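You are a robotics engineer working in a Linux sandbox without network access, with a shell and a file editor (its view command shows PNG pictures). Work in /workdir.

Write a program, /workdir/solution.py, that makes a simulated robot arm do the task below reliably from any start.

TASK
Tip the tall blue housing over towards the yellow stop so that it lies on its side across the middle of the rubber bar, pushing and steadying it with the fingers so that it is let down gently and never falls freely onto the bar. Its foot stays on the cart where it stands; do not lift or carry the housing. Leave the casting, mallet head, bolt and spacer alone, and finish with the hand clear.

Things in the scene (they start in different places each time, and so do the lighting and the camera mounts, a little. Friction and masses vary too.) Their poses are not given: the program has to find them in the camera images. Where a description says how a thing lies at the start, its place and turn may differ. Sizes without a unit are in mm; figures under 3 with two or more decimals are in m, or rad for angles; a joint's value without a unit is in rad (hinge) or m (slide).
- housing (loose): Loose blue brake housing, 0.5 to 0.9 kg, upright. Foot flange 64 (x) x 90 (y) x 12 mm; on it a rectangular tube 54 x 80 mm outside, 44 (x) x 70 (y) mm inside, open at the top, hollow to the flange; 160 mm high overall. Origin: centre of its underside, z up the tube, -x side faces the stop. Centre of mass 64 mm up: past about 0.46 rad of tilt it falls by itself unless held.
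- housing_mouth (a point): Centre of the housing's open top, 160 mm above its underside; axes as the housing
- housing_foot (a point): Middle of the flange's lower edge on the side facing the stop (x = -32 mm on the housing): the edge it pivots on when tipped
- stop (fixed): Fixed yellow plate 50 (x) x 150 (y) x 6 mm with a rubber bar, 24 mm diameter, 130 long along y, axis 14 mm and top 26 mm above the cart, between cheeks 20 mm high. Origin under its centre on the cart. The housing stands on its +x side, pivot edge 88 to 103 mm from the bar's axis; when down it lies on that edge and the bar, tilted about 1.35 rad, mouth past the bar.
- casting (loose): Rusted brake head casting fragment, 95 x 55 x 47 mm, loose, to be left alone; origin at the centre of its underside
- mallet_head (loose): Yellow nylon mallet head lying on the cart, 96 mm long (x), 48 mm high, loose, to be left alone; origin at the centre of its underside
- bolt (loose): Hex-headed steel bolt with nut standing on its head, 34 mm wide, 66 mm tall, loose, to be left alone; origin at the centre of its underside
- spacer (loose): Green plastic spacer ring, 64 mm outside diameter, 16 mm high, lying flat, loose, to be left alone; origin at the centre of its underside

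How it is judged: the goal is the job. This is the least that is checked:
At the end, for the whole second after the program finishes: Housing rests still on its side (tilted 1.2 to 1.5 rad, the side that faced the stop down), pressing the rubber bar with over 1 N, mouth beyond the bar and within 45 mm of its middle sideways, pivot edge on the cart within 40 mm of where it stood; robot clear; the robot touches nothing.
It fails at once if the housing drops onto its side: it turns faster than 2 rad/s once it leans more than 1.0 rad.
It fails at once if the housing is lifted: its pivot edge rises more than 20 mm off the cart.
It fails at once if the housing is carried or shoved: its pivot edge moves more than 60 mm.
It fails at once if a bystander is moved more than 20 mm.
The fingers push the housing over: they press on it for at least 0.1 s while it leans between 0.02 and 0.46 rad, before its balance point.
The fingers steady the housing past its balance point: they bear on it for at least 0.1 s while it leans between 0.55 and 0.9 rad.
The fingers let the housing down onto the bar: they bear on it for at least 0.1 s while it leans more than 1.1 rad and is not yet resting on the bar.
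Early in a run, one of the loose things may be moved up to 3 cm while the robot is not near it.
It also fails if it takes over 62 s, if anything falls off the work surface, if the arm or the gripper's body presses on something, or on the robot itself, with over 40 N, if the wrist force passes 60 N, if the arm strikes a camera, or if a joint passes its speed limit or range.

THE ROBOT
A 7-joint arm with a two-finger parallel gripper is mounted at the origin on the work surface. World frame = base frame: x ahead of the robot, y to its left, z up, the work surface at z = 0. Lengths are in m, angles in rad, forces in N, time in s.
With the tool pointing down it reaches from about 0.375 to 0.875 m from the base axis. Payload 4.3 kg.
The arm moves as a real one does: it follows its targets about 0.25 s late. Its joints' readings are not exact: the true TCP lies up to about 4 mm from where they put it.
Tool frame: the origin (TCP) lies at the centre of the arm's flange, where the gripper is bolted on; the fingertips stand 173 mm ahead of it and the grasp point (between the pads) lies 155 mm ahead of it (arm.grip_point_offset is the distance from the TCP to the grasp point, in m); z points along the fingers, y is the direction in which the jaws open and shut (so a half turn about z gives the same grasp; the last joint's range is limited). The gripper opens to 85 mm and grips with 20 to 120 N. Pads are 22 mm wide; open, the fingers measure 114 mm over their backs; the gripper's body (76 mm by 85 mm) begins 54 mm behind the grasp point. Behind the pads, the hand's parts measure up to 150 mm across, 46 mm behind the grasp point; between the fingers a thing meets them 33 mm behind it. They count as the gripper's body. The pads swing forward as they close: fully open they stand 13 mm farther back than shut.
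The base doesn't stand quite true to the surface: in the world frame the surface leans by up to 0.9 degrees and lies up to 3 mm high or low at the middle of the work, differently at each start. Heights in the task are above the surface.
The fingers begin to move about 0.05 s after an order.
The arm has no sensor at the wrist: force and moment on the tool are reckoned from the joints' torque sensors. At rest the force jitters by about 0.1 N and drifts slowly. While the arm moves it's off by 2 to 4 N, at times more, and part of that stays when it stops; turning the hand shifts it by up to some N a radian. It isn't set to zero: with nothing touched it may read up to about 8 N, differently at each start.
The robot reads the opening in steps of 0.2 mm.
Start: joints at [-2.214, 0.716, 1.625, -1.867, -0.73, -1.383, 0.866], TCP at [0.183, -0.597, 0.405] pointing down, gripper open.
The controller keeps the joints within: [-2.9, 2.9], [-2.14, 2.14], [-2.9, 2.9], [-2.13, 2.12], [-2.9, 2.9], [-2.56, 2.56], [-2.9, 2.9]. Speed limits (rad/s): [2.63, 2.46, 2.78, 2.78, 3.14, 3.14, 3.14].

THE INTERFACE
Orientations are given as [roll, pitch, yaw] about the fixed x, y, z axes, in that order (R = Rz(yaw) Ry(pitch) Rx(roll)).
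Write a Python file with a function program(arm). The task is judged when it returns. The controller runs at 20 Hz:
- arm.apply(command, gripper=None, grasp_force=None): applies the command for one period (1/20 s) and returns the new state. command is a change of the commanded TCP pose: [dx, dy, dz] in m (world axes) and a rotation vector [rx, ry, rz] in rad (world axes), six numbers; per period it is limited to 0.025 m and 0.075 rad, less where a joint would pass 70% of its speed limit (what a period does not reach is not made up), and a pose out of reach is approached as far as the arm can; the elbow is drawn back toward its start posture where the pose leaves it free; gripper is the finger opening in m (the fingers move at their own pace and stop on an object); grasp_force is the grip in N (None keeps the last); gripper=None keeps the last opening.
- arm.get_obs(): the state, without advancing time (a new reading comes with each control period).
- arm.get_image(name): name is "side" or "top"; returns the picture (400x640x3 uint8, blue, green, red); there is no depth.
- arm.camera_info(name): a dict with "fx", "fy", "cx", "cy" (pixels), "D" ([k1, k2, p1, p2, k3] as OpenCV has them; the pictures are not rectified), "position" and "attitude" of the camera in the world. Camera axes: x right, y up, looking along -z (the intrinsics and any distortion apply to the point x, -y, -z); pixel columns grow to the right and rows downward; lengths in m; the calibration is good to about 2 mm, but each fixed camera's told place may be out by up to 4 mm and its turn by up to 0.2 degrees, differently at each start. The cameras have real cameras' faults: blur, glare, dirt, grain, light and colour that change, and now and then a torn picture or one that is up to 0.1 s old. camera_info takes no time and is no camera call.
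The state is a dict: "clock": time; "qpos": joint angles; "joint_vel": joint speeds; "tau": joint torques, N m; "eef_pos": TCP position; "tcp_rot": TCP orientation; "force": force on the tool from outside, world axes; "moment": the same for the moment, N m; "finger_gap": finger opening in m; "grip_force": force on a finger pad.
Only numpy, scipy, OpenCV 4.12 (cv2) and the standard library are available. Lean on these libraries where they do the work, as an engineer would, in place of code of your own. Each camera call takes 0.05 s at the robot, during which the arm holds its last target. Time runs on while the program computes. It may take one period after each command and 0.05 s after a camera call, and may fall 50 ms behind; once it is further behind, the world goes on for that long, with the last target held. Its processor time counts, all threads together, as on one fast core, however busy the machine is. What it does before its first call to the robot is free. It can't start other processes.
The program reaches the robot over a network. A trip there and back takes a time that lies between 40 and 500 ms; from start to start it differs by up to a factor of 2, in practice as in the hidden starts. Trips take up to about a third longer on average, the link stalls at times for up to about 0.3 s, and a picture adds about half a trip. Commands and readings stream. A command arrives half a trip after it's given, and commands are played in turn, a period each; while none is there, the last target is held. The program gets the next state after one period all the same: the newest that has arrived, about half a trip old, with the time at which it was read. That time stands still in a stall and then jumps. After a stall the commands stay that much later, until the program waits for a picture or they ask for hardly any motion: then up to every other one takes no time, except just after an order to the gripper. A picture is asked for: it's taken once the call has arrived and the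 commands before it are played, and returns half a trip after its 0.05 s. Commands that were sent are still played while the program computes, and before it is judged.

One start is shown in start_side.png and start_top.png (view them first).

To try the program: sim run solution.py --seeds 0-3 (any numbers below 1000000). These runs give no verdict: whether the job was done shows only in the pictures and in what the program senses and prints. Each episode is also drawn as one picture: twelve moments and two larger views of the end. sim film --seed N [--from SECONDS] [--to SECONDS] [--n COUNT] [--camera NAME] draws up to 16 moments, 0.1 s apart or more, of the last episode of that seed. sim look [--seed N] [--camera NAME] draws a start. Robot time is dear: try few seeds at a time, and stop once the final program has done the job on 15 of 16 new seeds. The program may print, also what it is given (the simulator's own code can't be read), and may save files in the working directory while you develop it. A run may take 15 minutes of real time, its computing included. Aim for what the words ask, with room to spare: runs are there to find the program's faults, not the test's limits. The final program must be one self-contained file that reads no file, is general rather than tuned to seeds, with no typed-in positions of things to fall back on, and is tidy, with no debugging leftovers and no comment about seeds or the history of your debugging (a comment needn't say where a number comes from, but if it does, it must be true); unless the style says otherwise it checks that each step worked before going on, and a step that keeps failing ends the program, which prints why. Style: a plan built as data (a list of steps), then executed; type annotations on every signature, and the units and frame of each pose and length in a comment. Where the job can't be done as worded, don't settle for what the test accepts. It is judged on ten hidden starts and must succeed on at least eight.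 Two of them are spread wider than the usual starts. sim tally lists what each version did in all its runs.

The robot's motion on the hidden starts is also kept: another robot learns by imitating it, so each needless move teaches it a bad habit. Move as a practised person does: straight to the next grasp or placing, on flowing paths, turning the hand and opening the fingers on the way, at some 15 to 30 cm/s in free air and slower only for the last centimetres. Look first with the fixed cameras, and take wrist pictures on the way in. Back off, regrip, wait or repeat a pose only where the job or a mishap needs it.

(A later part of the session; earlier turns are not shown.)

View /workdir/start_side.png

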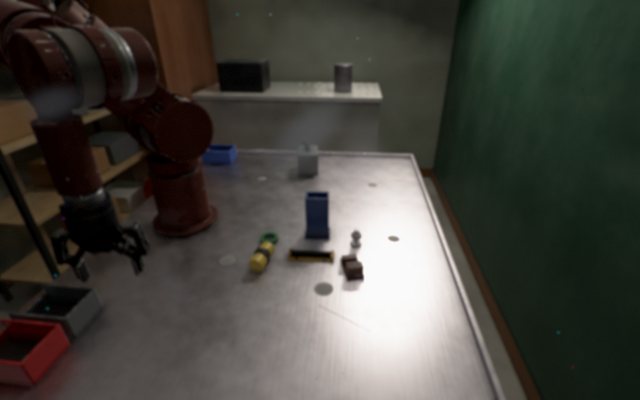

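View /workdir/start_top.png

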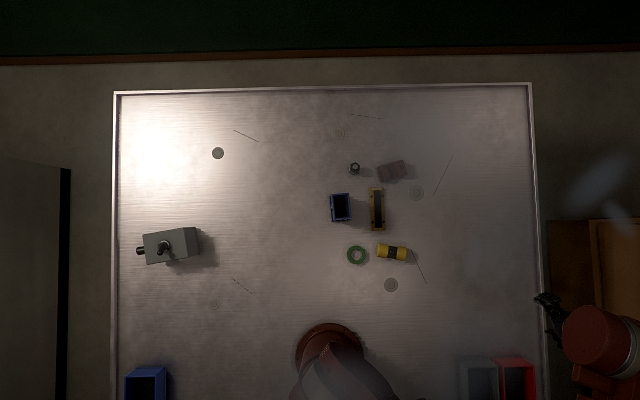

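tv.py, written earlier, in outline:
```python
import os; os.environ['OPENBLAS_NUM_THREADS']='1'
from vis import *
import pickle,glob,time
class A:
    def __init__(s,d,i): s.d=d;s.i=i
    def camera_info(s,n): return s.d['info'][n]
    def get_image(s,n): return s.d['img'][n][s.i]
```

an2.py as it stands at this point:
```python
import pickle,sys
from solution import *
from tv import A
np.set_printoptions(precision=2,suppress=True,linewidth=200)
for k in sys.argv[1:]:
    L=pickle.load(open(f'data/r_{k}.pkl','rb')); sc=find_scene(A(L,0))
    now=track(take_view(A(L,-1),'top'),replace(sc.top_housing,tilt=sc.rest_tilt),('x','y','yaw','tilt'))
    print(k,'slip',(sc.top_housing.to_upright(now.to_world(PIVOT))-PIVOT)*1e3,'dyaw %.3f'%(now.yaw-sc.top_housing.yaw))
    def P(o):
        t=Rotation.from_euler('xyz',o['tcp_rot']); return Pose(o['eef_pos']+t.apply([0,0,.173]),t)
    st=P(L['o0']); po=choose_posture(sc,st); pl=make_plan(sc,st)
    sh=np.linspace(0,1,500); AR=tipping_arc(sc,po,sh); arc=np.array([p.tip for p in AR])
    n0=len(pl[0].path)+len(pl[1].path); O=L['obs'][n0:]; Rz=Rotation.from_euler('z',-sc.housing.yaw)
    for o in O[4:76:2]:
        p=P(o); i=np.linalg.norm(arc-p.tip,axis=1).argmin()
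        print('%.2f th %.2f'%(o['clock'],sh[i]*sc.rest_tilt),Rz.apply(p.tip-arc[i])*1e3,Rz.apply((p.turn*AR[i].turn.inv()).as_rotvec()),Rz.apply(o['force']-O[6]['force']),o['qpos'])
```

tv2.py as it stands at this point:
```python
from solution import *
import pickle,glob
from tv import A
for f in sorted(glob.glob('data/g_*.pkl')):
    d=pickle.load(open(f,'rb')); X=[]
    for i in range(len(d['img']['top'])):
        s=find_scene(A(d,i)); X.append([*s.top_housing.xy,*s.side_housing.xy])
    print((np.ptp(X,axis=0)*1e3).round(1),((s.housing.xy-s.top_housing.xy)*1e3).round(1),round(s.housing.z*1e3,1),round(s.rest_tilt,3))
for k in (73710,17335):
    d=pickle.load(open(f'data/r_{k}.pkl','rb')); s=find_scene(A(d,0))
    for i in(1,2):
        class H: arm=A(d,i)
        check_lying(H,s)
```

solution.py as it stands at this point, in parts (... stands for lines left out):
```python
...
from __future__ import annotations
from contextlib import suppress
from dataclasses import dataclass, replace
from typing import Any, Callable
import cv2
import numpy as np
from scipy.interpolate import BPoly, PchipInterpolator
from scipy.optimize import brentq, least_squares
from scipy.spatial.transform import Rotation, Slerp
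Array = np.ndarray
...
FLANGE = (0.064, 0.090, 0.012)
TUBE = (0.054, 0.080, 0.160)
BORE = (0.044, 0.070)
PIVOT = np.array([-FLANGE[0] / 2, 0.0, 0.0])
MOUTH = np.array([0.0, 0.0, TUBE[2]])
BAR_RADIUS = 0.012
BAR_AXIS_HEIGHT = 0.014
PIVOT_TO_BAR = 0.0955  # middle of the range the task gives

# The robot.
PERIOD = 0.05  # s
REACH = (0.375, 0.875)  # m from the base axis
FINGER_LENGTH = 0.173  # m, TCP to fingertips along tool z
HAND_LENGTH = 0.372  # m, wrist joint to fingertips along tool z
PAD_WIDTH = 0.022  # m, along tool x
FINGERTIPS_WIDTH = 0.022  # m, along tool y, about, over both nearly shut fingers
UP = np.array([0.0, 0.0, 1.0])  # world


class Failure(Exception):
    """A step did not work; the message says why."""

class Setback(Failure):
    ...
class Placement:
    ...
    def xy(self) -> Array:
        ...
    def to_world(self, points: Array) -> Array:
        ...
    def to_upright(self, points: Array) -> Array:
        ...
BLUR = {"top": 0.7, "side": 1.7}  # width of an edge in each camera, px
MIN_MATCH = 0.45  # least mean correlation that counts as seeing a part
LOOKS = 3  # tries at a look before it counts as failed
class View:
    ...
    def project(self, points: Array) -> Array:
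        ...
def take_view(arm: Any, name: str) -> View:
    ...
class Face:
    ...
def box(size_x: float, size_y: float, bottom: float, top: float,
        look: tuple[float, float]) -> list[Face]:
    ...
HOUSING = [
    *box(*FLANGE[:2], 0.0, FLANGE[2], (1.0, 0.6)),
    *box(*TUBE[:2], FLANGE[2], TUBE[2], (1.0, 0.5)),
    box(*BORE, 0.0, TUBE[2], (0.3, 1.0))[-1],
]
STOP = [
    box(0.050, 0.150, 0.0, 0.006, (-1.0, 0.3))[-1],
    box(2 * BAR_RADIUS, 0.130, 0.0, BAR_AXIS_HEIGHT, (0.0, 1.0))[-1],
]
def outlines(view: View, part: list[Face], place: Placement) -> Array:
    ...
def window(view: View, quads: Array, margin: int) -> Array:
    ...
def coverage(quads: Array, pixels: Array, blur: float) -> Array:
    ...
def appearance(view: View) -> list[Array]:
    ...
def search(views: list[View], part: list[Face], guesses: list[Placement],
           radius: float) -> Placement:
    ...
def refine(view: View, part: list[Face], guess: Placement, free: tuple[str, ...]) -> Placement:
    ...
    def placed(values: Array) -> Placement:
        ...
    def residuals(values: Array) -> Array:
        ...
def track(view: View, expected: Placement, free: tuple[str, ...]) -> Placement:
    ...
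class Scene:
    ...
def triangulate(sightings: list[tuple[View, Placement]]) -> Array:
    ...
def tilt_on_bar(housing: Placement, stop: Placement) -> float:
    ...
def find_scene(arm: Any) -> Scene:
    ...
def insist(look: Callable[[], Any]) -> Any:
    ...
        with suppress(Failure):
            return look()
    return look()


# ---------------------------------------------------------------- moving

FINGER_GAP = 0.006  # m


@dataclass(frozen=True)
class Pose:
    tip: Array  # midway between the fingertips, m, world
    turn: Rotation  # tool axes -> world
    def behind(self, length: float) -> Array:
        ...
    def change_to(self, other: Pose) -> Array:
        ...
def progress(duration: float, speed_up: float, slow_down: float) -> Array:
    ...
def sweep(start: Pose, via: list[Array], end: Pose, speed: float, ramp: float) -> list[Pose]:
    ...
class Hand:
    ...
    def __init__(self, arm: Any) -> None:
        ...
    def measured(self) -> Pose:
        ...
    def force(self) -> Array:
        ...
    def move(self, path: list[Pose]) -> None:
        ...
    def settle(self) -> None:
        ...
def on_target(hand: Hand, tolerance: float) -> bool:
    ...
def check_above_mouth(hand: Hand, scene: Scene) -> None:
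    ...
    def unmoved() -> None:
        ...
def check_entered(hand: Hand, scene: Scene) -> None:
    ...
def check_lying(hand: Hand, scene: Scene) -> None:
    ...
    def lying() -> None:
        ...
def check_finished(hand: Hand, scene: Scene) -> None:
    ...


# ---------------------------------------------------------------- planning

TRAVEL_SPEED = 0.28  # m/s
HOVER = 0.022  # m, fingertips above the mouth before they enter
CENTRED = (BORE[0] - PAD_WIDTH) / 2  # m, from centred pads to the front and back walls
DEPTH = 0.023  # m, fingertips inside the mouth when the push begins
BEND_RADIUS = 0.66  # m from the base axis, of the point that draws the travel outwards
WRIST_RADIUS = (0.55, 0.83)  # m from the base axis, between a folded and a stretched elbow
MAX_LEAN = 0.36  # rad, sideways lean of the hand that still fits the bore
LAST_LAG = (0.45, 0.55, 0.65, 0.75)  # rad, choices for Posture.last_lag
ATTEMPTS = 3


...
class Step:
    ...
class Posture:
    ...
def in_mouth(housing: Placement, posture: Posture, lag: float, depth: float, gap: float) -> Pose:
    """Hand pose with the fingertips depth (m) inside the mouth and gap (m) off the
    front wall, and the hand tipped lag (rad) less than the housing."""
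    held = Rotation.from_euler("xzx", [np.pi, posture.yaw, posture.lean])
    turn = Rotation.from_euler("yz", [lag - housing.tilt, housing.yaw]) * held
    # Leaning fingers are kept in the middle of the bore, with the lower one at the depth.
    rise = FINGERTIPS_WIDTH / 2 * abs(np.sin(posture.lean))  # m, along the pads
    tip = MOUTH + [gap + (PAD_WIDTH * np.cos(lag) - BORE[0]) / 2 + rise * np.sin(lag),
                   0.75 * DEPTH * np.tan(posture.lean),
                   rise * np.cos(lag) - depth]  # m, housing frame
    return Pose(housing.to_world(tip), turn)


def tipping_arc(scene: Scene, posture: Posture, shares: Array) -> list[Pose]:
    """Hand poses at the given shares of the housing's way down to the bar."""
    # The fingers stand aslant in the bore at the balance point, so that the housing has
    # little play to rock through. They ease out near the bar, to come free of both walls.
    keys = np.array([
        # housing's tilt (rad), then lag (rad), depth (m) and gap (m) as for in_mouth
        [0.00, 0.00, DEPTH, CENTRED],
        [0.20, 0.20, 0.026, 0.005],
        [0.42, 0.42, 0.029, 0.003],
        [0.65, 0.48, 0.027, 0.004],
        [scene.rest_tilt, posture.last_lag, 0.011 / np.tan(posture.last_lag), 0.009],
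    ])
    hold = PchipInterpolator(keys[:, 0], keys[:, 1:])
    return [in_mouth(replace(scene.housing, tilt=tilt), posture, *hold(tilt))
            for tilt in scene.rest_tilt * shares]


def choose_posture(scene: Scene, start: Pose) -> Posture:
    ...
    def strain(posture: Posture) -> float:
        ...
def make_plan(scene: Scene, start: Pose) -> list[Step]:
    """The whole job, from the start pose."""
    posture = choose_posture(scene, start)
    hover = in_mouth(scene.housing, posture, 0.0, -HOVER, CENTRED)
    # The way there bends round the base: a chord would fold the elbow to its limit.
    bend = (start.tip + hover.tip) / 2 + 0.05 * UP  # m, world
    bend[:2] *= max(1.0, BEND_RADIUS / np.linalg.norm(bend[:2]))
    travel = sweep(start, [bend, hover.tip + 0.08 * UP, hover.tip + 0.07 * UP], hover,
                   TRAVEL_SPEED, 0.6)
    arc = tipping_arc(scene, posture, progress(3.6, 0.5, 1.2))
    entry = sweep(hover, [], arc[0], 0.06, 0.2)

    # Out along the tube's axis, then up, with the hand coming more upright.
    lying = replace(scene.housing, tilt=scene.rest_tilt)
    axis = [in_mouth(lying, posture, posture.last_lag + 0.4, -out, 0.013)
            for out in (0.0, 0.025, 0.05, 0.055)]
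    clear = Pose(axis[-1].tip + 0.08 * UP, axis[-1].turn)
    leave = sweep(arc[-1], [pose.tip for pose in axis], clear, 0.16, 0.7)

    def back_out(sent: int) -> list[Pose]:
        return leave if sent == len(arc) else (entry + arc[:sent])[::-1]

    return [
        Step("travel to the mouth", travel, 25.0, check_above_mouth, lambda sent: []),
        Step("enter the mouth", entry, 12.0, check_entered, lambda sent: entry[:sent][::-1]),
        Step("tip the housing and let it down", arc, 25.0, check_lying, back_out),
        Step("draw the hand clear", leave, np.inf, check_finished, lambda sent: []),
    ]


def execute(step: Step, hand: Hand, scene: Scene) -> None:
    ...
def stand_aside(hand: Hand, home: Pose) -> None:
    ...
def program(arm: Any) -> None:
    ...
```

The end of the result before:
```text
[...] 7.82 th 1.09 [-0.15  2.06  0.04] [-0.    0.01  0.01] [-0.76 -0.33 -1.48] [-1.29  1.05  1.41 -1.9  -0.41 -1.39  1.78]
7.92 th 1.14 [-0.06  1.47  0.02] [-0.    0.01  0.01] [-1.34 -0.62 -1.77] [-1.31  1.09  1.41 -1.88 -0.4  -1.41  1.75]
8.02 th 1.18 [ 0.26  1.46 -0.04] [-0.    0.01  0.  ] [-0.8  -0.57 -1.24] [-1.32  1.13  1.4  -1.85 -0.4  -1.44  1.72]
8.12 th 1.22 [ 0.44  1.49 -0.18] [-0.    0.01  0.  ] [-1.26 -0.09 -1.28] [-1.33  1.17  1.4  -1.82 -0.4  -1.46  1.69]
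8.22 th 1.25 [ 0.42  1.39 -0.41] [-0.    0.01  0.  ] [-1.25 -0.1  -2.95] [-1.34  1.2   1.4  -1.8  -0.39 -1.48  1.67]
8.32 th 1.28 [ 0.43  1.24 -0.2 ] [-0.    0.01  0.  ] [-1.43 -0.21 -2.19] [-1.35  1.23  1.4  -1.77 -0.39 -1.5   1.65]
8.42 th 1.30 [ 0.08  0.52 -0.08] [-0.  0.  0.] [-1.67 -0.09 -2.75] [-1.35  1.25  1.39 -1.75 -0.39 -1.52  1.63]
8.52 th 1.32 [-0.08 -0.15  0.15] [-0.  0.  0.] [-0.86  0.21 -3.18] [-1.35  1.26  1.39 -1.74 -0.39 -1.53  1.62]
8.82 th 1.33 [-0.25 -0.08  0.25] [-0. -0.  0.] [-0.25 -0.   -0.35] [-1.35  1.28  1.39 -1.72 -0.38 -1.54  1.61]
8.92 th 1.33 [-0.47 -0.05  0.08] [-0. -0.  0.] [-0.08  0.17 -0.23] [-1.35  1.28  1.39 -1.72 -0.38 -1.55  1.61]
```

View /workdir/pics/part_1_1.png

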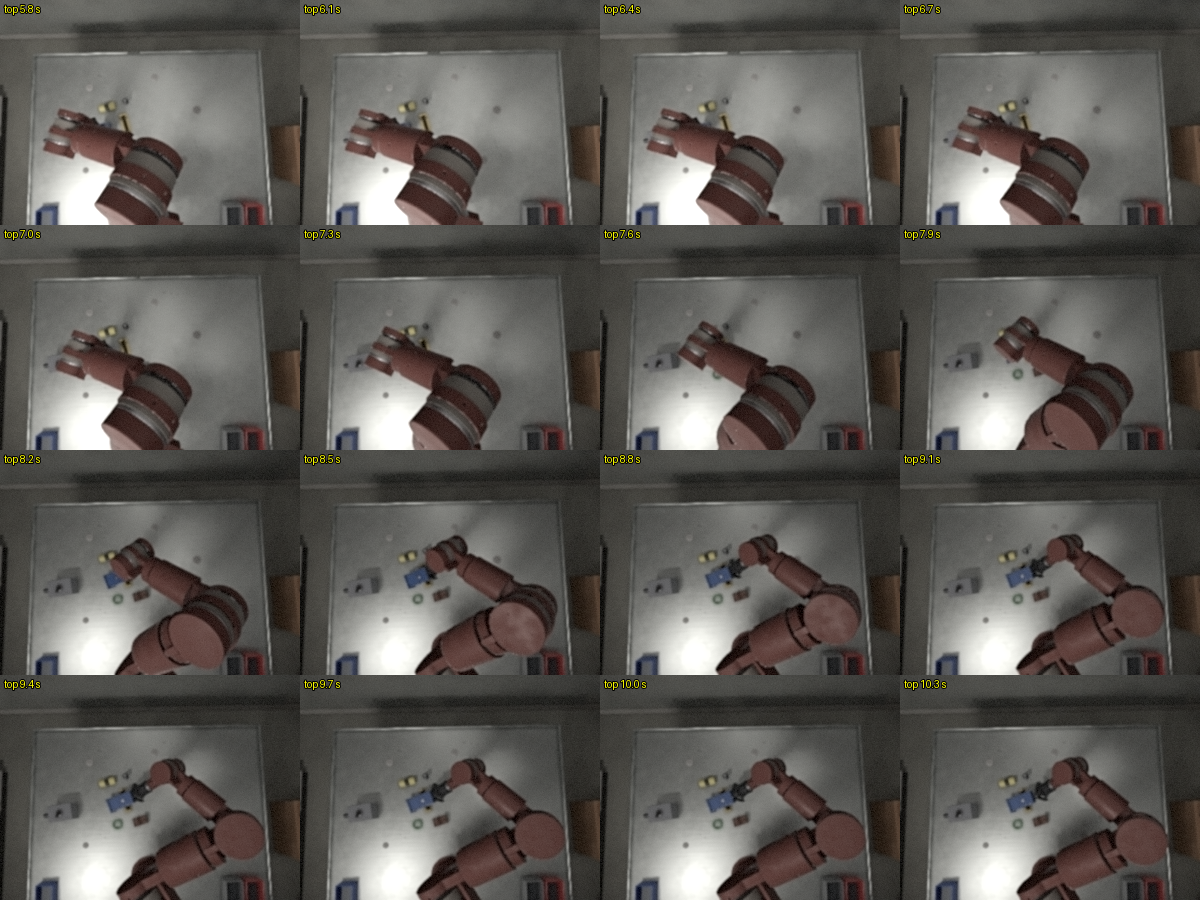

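```bash
cd /workdir; cat > an3.py <<'E'
import pickle,sys
from solution import *
from tv import A
ims=[]
for k in sys.argv[1:]:
    L=pickle.load(open(f'data/r_{k}.pkl','rb')); T=np.array([o['clock'] for o in L['obs']])
    for j in(-2,-1):
        v=take_view(A(L,j),'top'); t=L['it']['top'][j]-.03
        P=np.array([o['eef_pos'] for o in L['obs']]); p=np.array([np.interp(t,T,P[:,i]) for i in range(3)]); o=L['obs'][abs(T-t).argmin()]
        r=Rotation.from_euler('xyz',o['tcp_rot']); c=v.project(p+r.apply([0,0,.13])).astype(int)-30; K=7
        im=cv2.resize(v.image[c[1]:c[1]+60,c[0]:c[0]+60],None,fx=K,fy=K,interpolation=2); im=(255*(im.clip(0,255)/255)**.6).astype(np.uint8)
        a=np.linspace(0,2*np.pi,30)
        for pts in ([[x,y,z] for x in(-.011,) for y,z in((-.011,.135),(-.011,.173),(.011,.173),(.011,.135))],[[.011,-.011,.173],[.011,.011,.173]],np.c_[.0375*np.cos(a),.0375*np.sin(a),0*a]):
            q=v.project(p+r.apply(pts)); cv2.polylines(im,[np.int32((q-c+.5)*K)],True,(0,255,0))
        cv2.putText(im,k,(5,15),0,.5,(0,0,255)); ims.append(im)
while len(ims)%4: ims.append(ims[0]*0)
cv2.imwrite('m.png',np.vstack([np.hstack(ims[i:i+4]) for i in range(0,len(ims),4)]))
E
python3 an3.py 12774 93474 63868 73710 17335
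```

View /workdir/m.png

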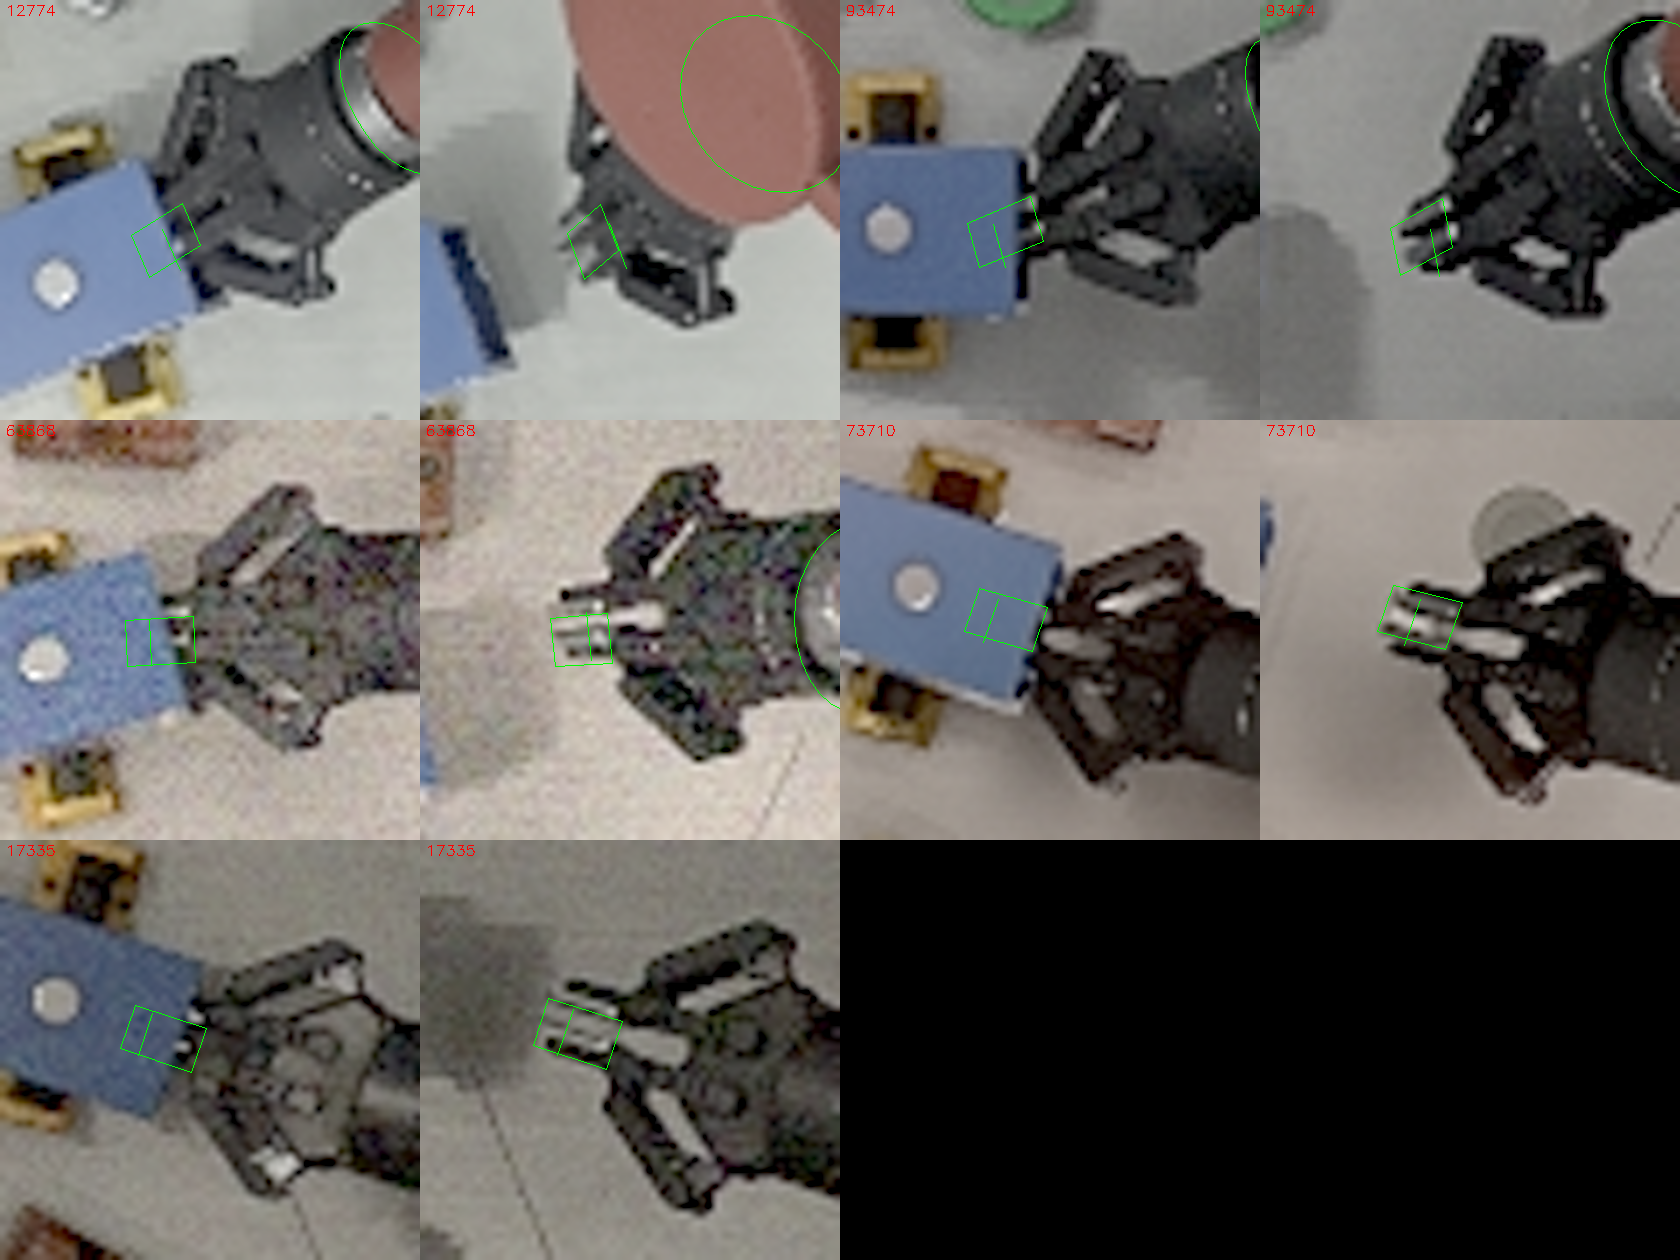

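```bash
cd /workdir; python3 - <<'E'
s=open('solution.py').read()
a=s.index('    keys = np.array(['); b=s.index('    hold = Pchip')
s=s[:a]+'''    last_depth = LAST_OVERLAP * np.cos(posture.last_lag) - PAD_WIDTH / 2 * np.sin(posture.last_lag)
    keys = np.array([
        # housing's tilt (rad), then lag (rad), depth (m) and gap (m) as for in_mouth
        [0.00, 0.00, DEPTH, CENTRED],
        [0.20, 0.20, 0.022, 0.006],
        [0.42, 0.41, 0.024, 0.004],
        [0.68, 0.47, 0.021, 0.007],
        [scene.rest_tilt, posture.last_lag, last_depth, 0.010],
    ])
'''+s[b:]
s=s.replace("DEPTH = 0.023  # m, fingertips inside the mouth when the push begins\n","DEPTH = 0.020  # m, fingertips inside the mouth when the push begins\nLAST_OVERLAP = 0.025  # m of pad under the back wall at the bar; the wider links stay outside\n")
s=s.replace("FINGERTIPS_WIDTH = 0.022","FINGERTIPS_WIDTH = 0.030").replace("FINGER_GAP = 0.006","FINGER_GAP = 0.003").replace("progress(3.6, 0.5, 1.2)","progress(4.0, 0.5, 1.1)").replace("0.75 * DEPTH *","DEPTH *")
s=s.replace("posture.last_lag + 0.4, -out, 0.013)","posture.last_lag + 0.2, -out, 0.0125)")
open('solution.py','w').write(s)
E
cat > mk.sh <<'E'
cat solution.py wrap.txt > dev.py
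sed -i 's/^    posture = choose_posture(scene, start)/&; print(scene.housing.xy.round(3), round(scene.housing.yaw,2), round(posture.lean,2), posture.last_lag)/' dev.py
E
sh mk.sh; sim run dev.py --seeds 1,20-26 | grep -v -e drawn -e printed | tee out.txt; python3 an.py $(awk '/ log /{print $2}' out.txt);  python3 an2.py $(awk '/ log /{print $2}' out.txt) | grep slip
```

View /workdir/m.png

```text
seed 1: ran (12.92 s, 0.18 s of it while the program computed)
  peaks (forces smoothed over 0.04 s; joint_speed as a share of its limit): {'wrist_N': 2.99, 'joint_speed': 0.3}
    [0.44 0.27] 1.83 0.18 0.45
    Housing down: tilt 1.33 rad, foot moved 7 mm, mouth 61 mm past the bar and 7 mm aside.
    Housing down: tilt 1.34 rad, foot moved 6 mm, mouth 61 mm past the bar and 8 mm aside.
    log 12774
seed 20: ran (12.28 s, 0.19 s of it while the program computed)
  peaks (forces smoothed over 0.04 s; joint_speed as a share of its limit): {'wrist_N': 2.72, 'joint_speed': 0.23}
    [ 0.642 -0.039] 1.66 0.0 0.55
    Housing down: tilt 1.29 rad, foot moved 17 mm, mouth 65 mm past the bar and 28 mm aside.
    Housing down: tilt 1.32 rad, foot moved 15 mm, mouth 65 mm past the bar and 29 mm aside.
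    log 53143
seed 21: ran (12.73 s, 0.2 s of it while the program computed)
  peaks (forces smoothed over 0.04 s; joint_speed as a share of its limit): {'wrist_N': 3.43, 'joint_speed': 0.21}
    [0.524 0.166] 1.24 0.36 0.45
    Housing down: tilt 1.34 rad, foot moved 7 mm, mouth 55 mm past the bar and 17 mm aside.
    Housing down: tilt 1.33 rad, foot moved 7 mm, mouth 55 mm past the bar and 17 mm aside.
    log 31679
seed 22: ran (12.35 s, 0.2 s of it while the program computed)
  peaks (forces smoothed over 0.04 s; joint_speed as a share of its limit): {'wrist_N': 3.58, 'joint_speed': 0.25}
    [0.587 0.026] 1.71 0.0 0.45
    Housing down: tilt 1.37 rad, foot moved 9 mm, mouth 64 mm past the bar and 2 mm aside.
    Housing down: tilt 1.36 rad, foot moved 10 mm, mouth 64 mm past the bar and 3 mm aside.
    log 78331
seed 23: ran (12.9 s, 0.18 s of it while the program computed)
  peaks (forces smoothed over 0.04 s; joint_speed as a share of its limit): {'wrist_N': 3.67, 'joint_speed': 0.26}
    [0.617 0.161] 1.28 0.0 0.45
    Housing down: tilt 1.31 rad, foot moved 15 mm, mouth 62 mm past the bar and 18 mm aside.
    Housing down: tilt 1.36 rad, foot moved 11 mm, mouth 62 mm past the bar and 16 mm aside.
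    log 6498
seed 24: stopped at 7.64 s: the arm or the gripper's body pressed on something with over 40 N (gripper body on housing_c3) (7.64 s, 0.17 s of it while the program computed)
  peaks (forces smoothed over 0.04 s; joint_speed as a share of its limit): {'wrist_N': 27.23, 'joint_speed': 0.26}
    [0.526 0.045] 1.5 0.09 0.45
    log 54656
seed 25: ran (12.22 s, 0.17 s of it while the program computed)
  peaks (forces smoothed over 0.04 s; joint_speed as a share of its limit): {'wrist_N': 2.57, 'joint_speed': 0.24}
    [ 0.493 -0.052] 1.52 0.18 0.45
    Housing down: tilt 1.20 rad, foot moved 17 mm, mouth 67 mm past the bar and 18 mm aside.
    Housing down: tilt 1.33 rad, foot moved 9 mm, mouth 68 mm past the bar and 21 mm aside.
    log 72601
seed 26: ran (18.38 s, 0.33 s of it while the program computed)
  peaks (forces smoothed over 0.04 s; joint_speed as a share of its limit): {'wrist_N': 3.55, 'joint_speed': 0.25}
    [ 0.557 -0.034] 1.63 0.0 0.45
    Attempt 1: could not travel to the mouth: the housing has moved by 7 mm.
    [ 0.557 -0.034] 1.63 0.0 0.45
    Housing down: tilt 1.33 rad, foot moved 15 mm, mouth 63 mm past the bar and 8 mm aside.
    Housing down: tilt 1.31 rad, foot moved 17 mm, mouth 64 mm past the bar and 8 mm aside.
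    log 59220
8 run
12774 lean 0.18 track [1.1 5.5 2.4] q4 -2.123 q7 2.591 n 0 2 shift [-0.4 -0.6]
53143 lean 0.00 track [4.3 2.1 2.1] q4 -1.966 q7 2.301 n 0 2 shift [ 0.  -0.4]
31679 lean 0.36 track [1.1 3.7 2. ] q4 -2.115 q7 2.819 n 0 2 shift [-0.1 -0.6]
78331 lean 0.00 track [2.  1.3 1. ] q4 -2.052 q7 2.357 n 0 2 shift [ 0.  -0.2]
6498 lean 0.00 track [1.2 3.5 1.2] q4 -2.121 q7 2.872 n 0 2 shift [-0.   1.1]
54656 lean 0.09 track [0.5 5.3 2.1] q4 -2.117 q7 2.522 n -61 2 shift [ 0.8 -0.9]
72601 lean 0.18 track [1.2 1.9 0.9] q4 -2.108 q7 2.317 n 0 2 shift [-0.1 -0.5]
59220 lean 0.00 track [192.2 174.9 148. ] q4 -2.111 q7 2.276 n 108 6 shift [-0.1 -7.6]
12774 slip [-5.93  2.43  0.  ] dyaw 0.063
53143 slip [-14.72  -2.78   0.  ] dyaw 0.009
31679 slip [-6.54  2.98  0.  ] dyaw 0.063
78331 slip [-9.77 -1.22  0.  ] dyaw 0.016
6498 slip [-11.1    0.71   0.  ] dyaw 0.008
Traceback (most recent call last):
  File "/workdir/an2.py", line 7, in <module>
    now=track(take_view(A(L,-1),'top'),replace(sc.top_housing,tilt=sc.rest_tilt),('x','y','yaw','tilt'))
  File "/workdir/solution.py", line 238, in track
    return refine(view, HOUSING, search([view], HOUSING, [expected], 0.06), free)
                                 ~~~~~~^^^^^^^^^^^^^^^^^^^^^^^^^^^^^^^^^^^
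  File "/workdir/solution.py", line 202, in search
    raise Failure("nothing in the pictures matches the part")
solution.Failure: nothing in the pictures matches the part
```

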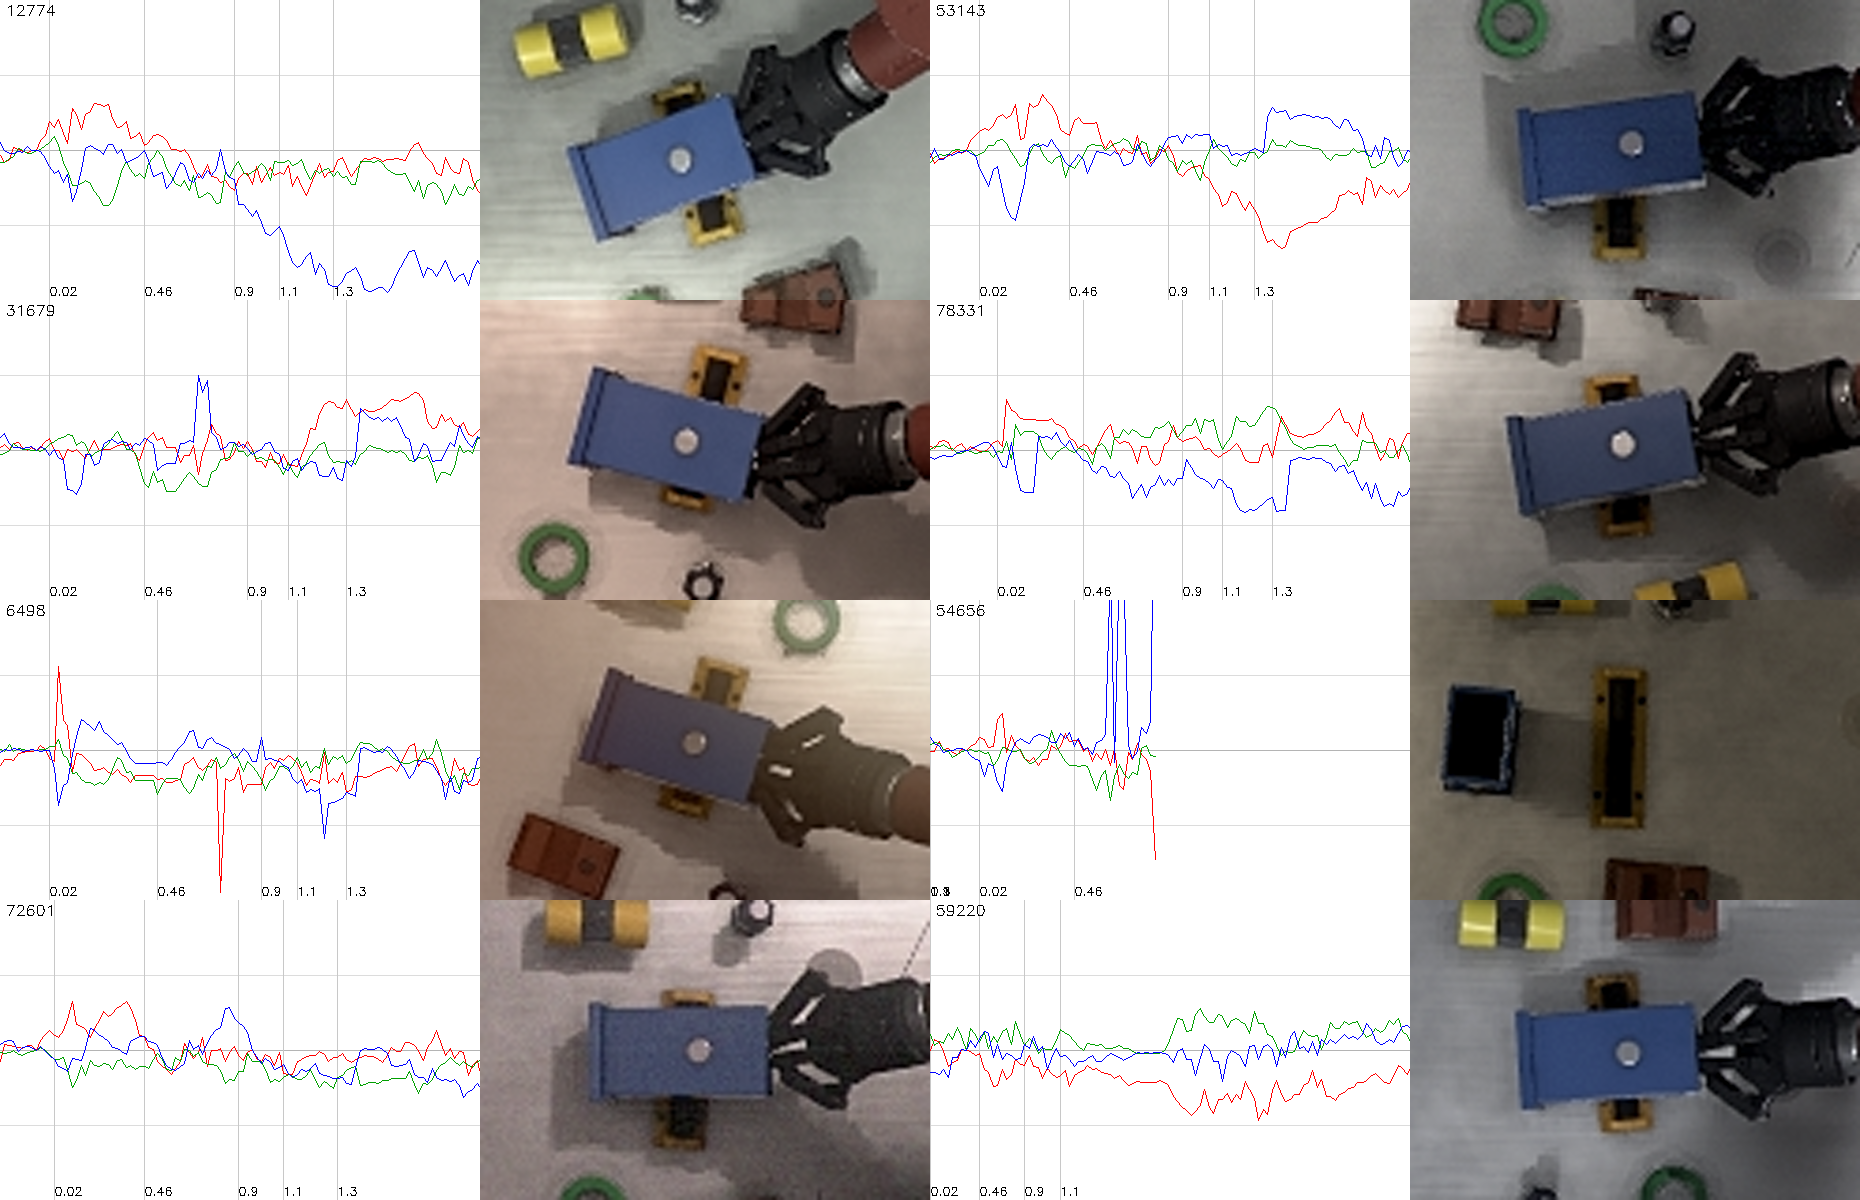

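```bash
cd /workdir; cat > sh.py <<'E'
import pickle,glob
from solution import *
from tv import A
ims=[]
for f in sorted(glob.glob('data/r_*.pkl')):
    L=pickle.load(open(f,'rb')); sc=find_scene(A(L,0)); a,b=take_view(A(L,0),'side'),take_view(A(L,1),'side')
    w=window(a,outlines(a,HOUSING,sc.side_housing),4); out=[]
    for feat in (lambda v:appearance(v)[0], lambda v:appearance(v)[1],lambda v:v.image[...,0]-v.image[...,2]):
        W=np.float32([[1,0,w[0,0,0]],[0,1,w[0,0,1]]])
        c,W=cv2.findTransformECC(feat(a)[w[...,1],w[...,0]],feat(b),W,cv2.MOTION_TRANSLATION); out.append((W[:,2]-w[0,0]).round(2))
    n=track(b,sc.side_housing,('x','y'))
    print(f,(a.project(n.to_world(MOUTH/2))-a.project(sc.side_housing.to_world(MOUTH/2))).round(2),*out)
    if '59220' in f or '17335' in f:
        from tv import draw
        ims+= [draw(a,[(HOUSING,sc.side_housing)],n.to_world(MOUTH/2)),draw(b,[(HOUSING,n)],n.to_world(MOUTH/2))]
cv2.imwrite('m2.png',np.hstack(ims))
E
python3 sh.py
python3 - <<'E'
s=open('solution.py').read()
s=s.replace('''        [0.20, 0.20, 0.022, 0.006],
        [0.42, 0.41, 0.024, 0.004],
        [0.68, 0.47, 0.021, 0.007],''','''        [0.20, 0.20, 0.019, 0.006],
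        [0.42, 0.41, 0.023, 0.004],
        [0.68, 0.47, 0.019, 0.007],''').replace("DEPTH = 0.020","DEPTH = 0.010")
open('solution.py','w').write(s)
E
sh mk.sh; sim run dev.py --seeds 20,23,24,25 | grep -v -e drawn -e printed | tee out.txt; python3 an.py $(awk '/ log /{print $2}' out.txt);  python3 an2.py $(awk '/ log /{print $2}' out.txt) | grep slip
```

View /workdir/m.png

View /workdir/m2.png

```text
data/r_12774.pkl [-0.1   0.06] [-0.05 -0.04] [ 0.01 -0.19] [-0.08 -0.03]
data/r_17335.pkl [ 0.11 -0.62] [0.01 0.11] [-0.   -0.08] [0.   0.16]
data/r_31679.pkl [-0.03  0.06] [-0.1   0.09] [-0.04 -0.02] [0.02 0.08]
data/r_53143.pkl [0.01 0.05] [0.01 0.01] [ 0.41 -0.56] [-0.    0.16]
data/r_54656.pkl [0.2  0.14] [ 0.04 -0.02] [-0.05 -0.13] [-0.02 -0.12]
data/r_59220.pkl [-0.17  1.2 ] [-0.03  0.18] [-0.22  0.62] [-0.04  0.13]
data/r_63868.pkl [0.02 0.01] [-0.03  0.05] [0.03 0.04] [-0.01  0.04]
data/r_6498.pkl [ 0.   -0.12] [0.02 0.12] [-0.08 -0.14] [0.02 0.27]
data/r_72601.pkl [-0.06  0.08] [-0.02  0.12] [0.01 0.38] [-0.02  0.01]
data/r_73710.pkl [-0.25  0.18] [-0.27  0.63] [ 0.03 -0.19] [-0.26  0.73]
data/r_78331.pkl [-0.    0.03] [ 0.01 -0.01] [-0.01  0.04] [ 0.02 -0.1 ]
data/r_93474.pkl [0.11 0.29] [0.06 0.06] [-0.01  0.07] [0.02 0.03]
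seed 20: ran (12.13 s, 0.19 s of it while the program computed)
  peaks (forces smoothed over 0.04 s; joint_speed as a share of its limit): {'wrist_N': 2.67, 'joint_speed': 0.23}
    [ 0.642 -0.039] 1.66 0.0 0.55
    Housing down: tilt 1.31 rad, foot moved 7 mm, mouth 56 mm past the bar and 27 mm aside.
    Housing down: tilt 1.33 rad, foot moved 6 mm, mouth 56 mm past the bar and 28 mm aside.
    log 53143
seed 23: ran (12.75 s, 0.18 s of it while the program computed)
  peaks (forces smoothed over 0.04 s; joint_speed as a share of its limit): {'wrist_N': 3.35, 'joint_speed': 0.26}
    [0.617 0.161] 1.28 0.0 0.45
    Housing down: tilt 1.31 rad, foot moved 7 mm, mouth 54 mm past the bar and 17 mm aside.
    Housing down: tilt 1.36 rad, foot moved 4 mm, mouth 55 mm past the bar and 16 mm aside.
    log 6498
seed 24: ran (24.33 s, 0.34 s of it while the program computed)
  peaks (forces smoothed over 0.04 s; joint_speed as a share of its limit): {'wrist_N': 34.88, 'joint_speed': 0.26}
    [0.526 0.045] 1.5 0.09 0.45
    Attempt 1: could not tip the housing and let it down: the hand met a force of 44 N.
    [0.52  0.041] 1.55 0.09 0.45
    Stopped: could not tip the housing and let it down: nothing in the pictures matches the part.
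    log 54656
seed 25: ran (11.83 s, 0.17 s of it while the program computed)
  peaks (forces smoothed over 0.04 s; joint_speed as a share of its limit): {'wrist_N': 2.86, 'joint_speed': 0.24}
    [ 0.493 -0.052] 1.52 0.18 0.45
    Housing down: tilt 1.35 rad, foot moved 1 mm, mouth 62 mm past the bar and 20 mm aside.
    Housing down: tilt 1.36 rad, foot moved 1 mm, mouth 61 mm past the bar and 21 mm aside.
    log 72601
4 run
53143 lean 0.00 track [4.3 2.1 2.2] q4 -1.966 q7 2.291 n 0 2 shift [ 0.  -0.4]
6498 lean 0.00 track [1.1 3.3 1.4] q4 -2.121 q7 2.869 n 0 2 shift [-0.   1.1]
54656 lean 0.09 track [1.  5.2 2.6] q4 -2.116 q7 2.524 n 224 4 shift [-4.8 -4.1]
72601 lean 0.18 track [0.9 2.3 0.8] q4 -2.100 q7 2.321 n 0 2 shift [-0.  -0.6]
53143 slip [-5.02 -2.97  0.  ] dyaw 0.005
6498 slip [-3.46 -1.04  0.  ] dyaw -0.005
Traceback (most recent call last):
  File "/workdir/an2.py", line 7, in <module>
    now=track(take_view(A(L,-1),'top'),replace(sc.top_housing,tilt=sc.rest_tilt),('x','y','yaw','tilt'))
  File "/workdir/solution.py", line 238, in track
    return refine(view, HOUSING, search([view], HOUSING, [expected], 0.06), free)
                                 ~~~~~~^^^^^^^^^^^^^^^^^^^^^^^^^^^^^^^^^^^
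  File "/workdir/solution.py", line 202, in search
    raise Failure("nothing in the pictures matches the part")
solution.Failure: nothing in the pictures matches the part
```

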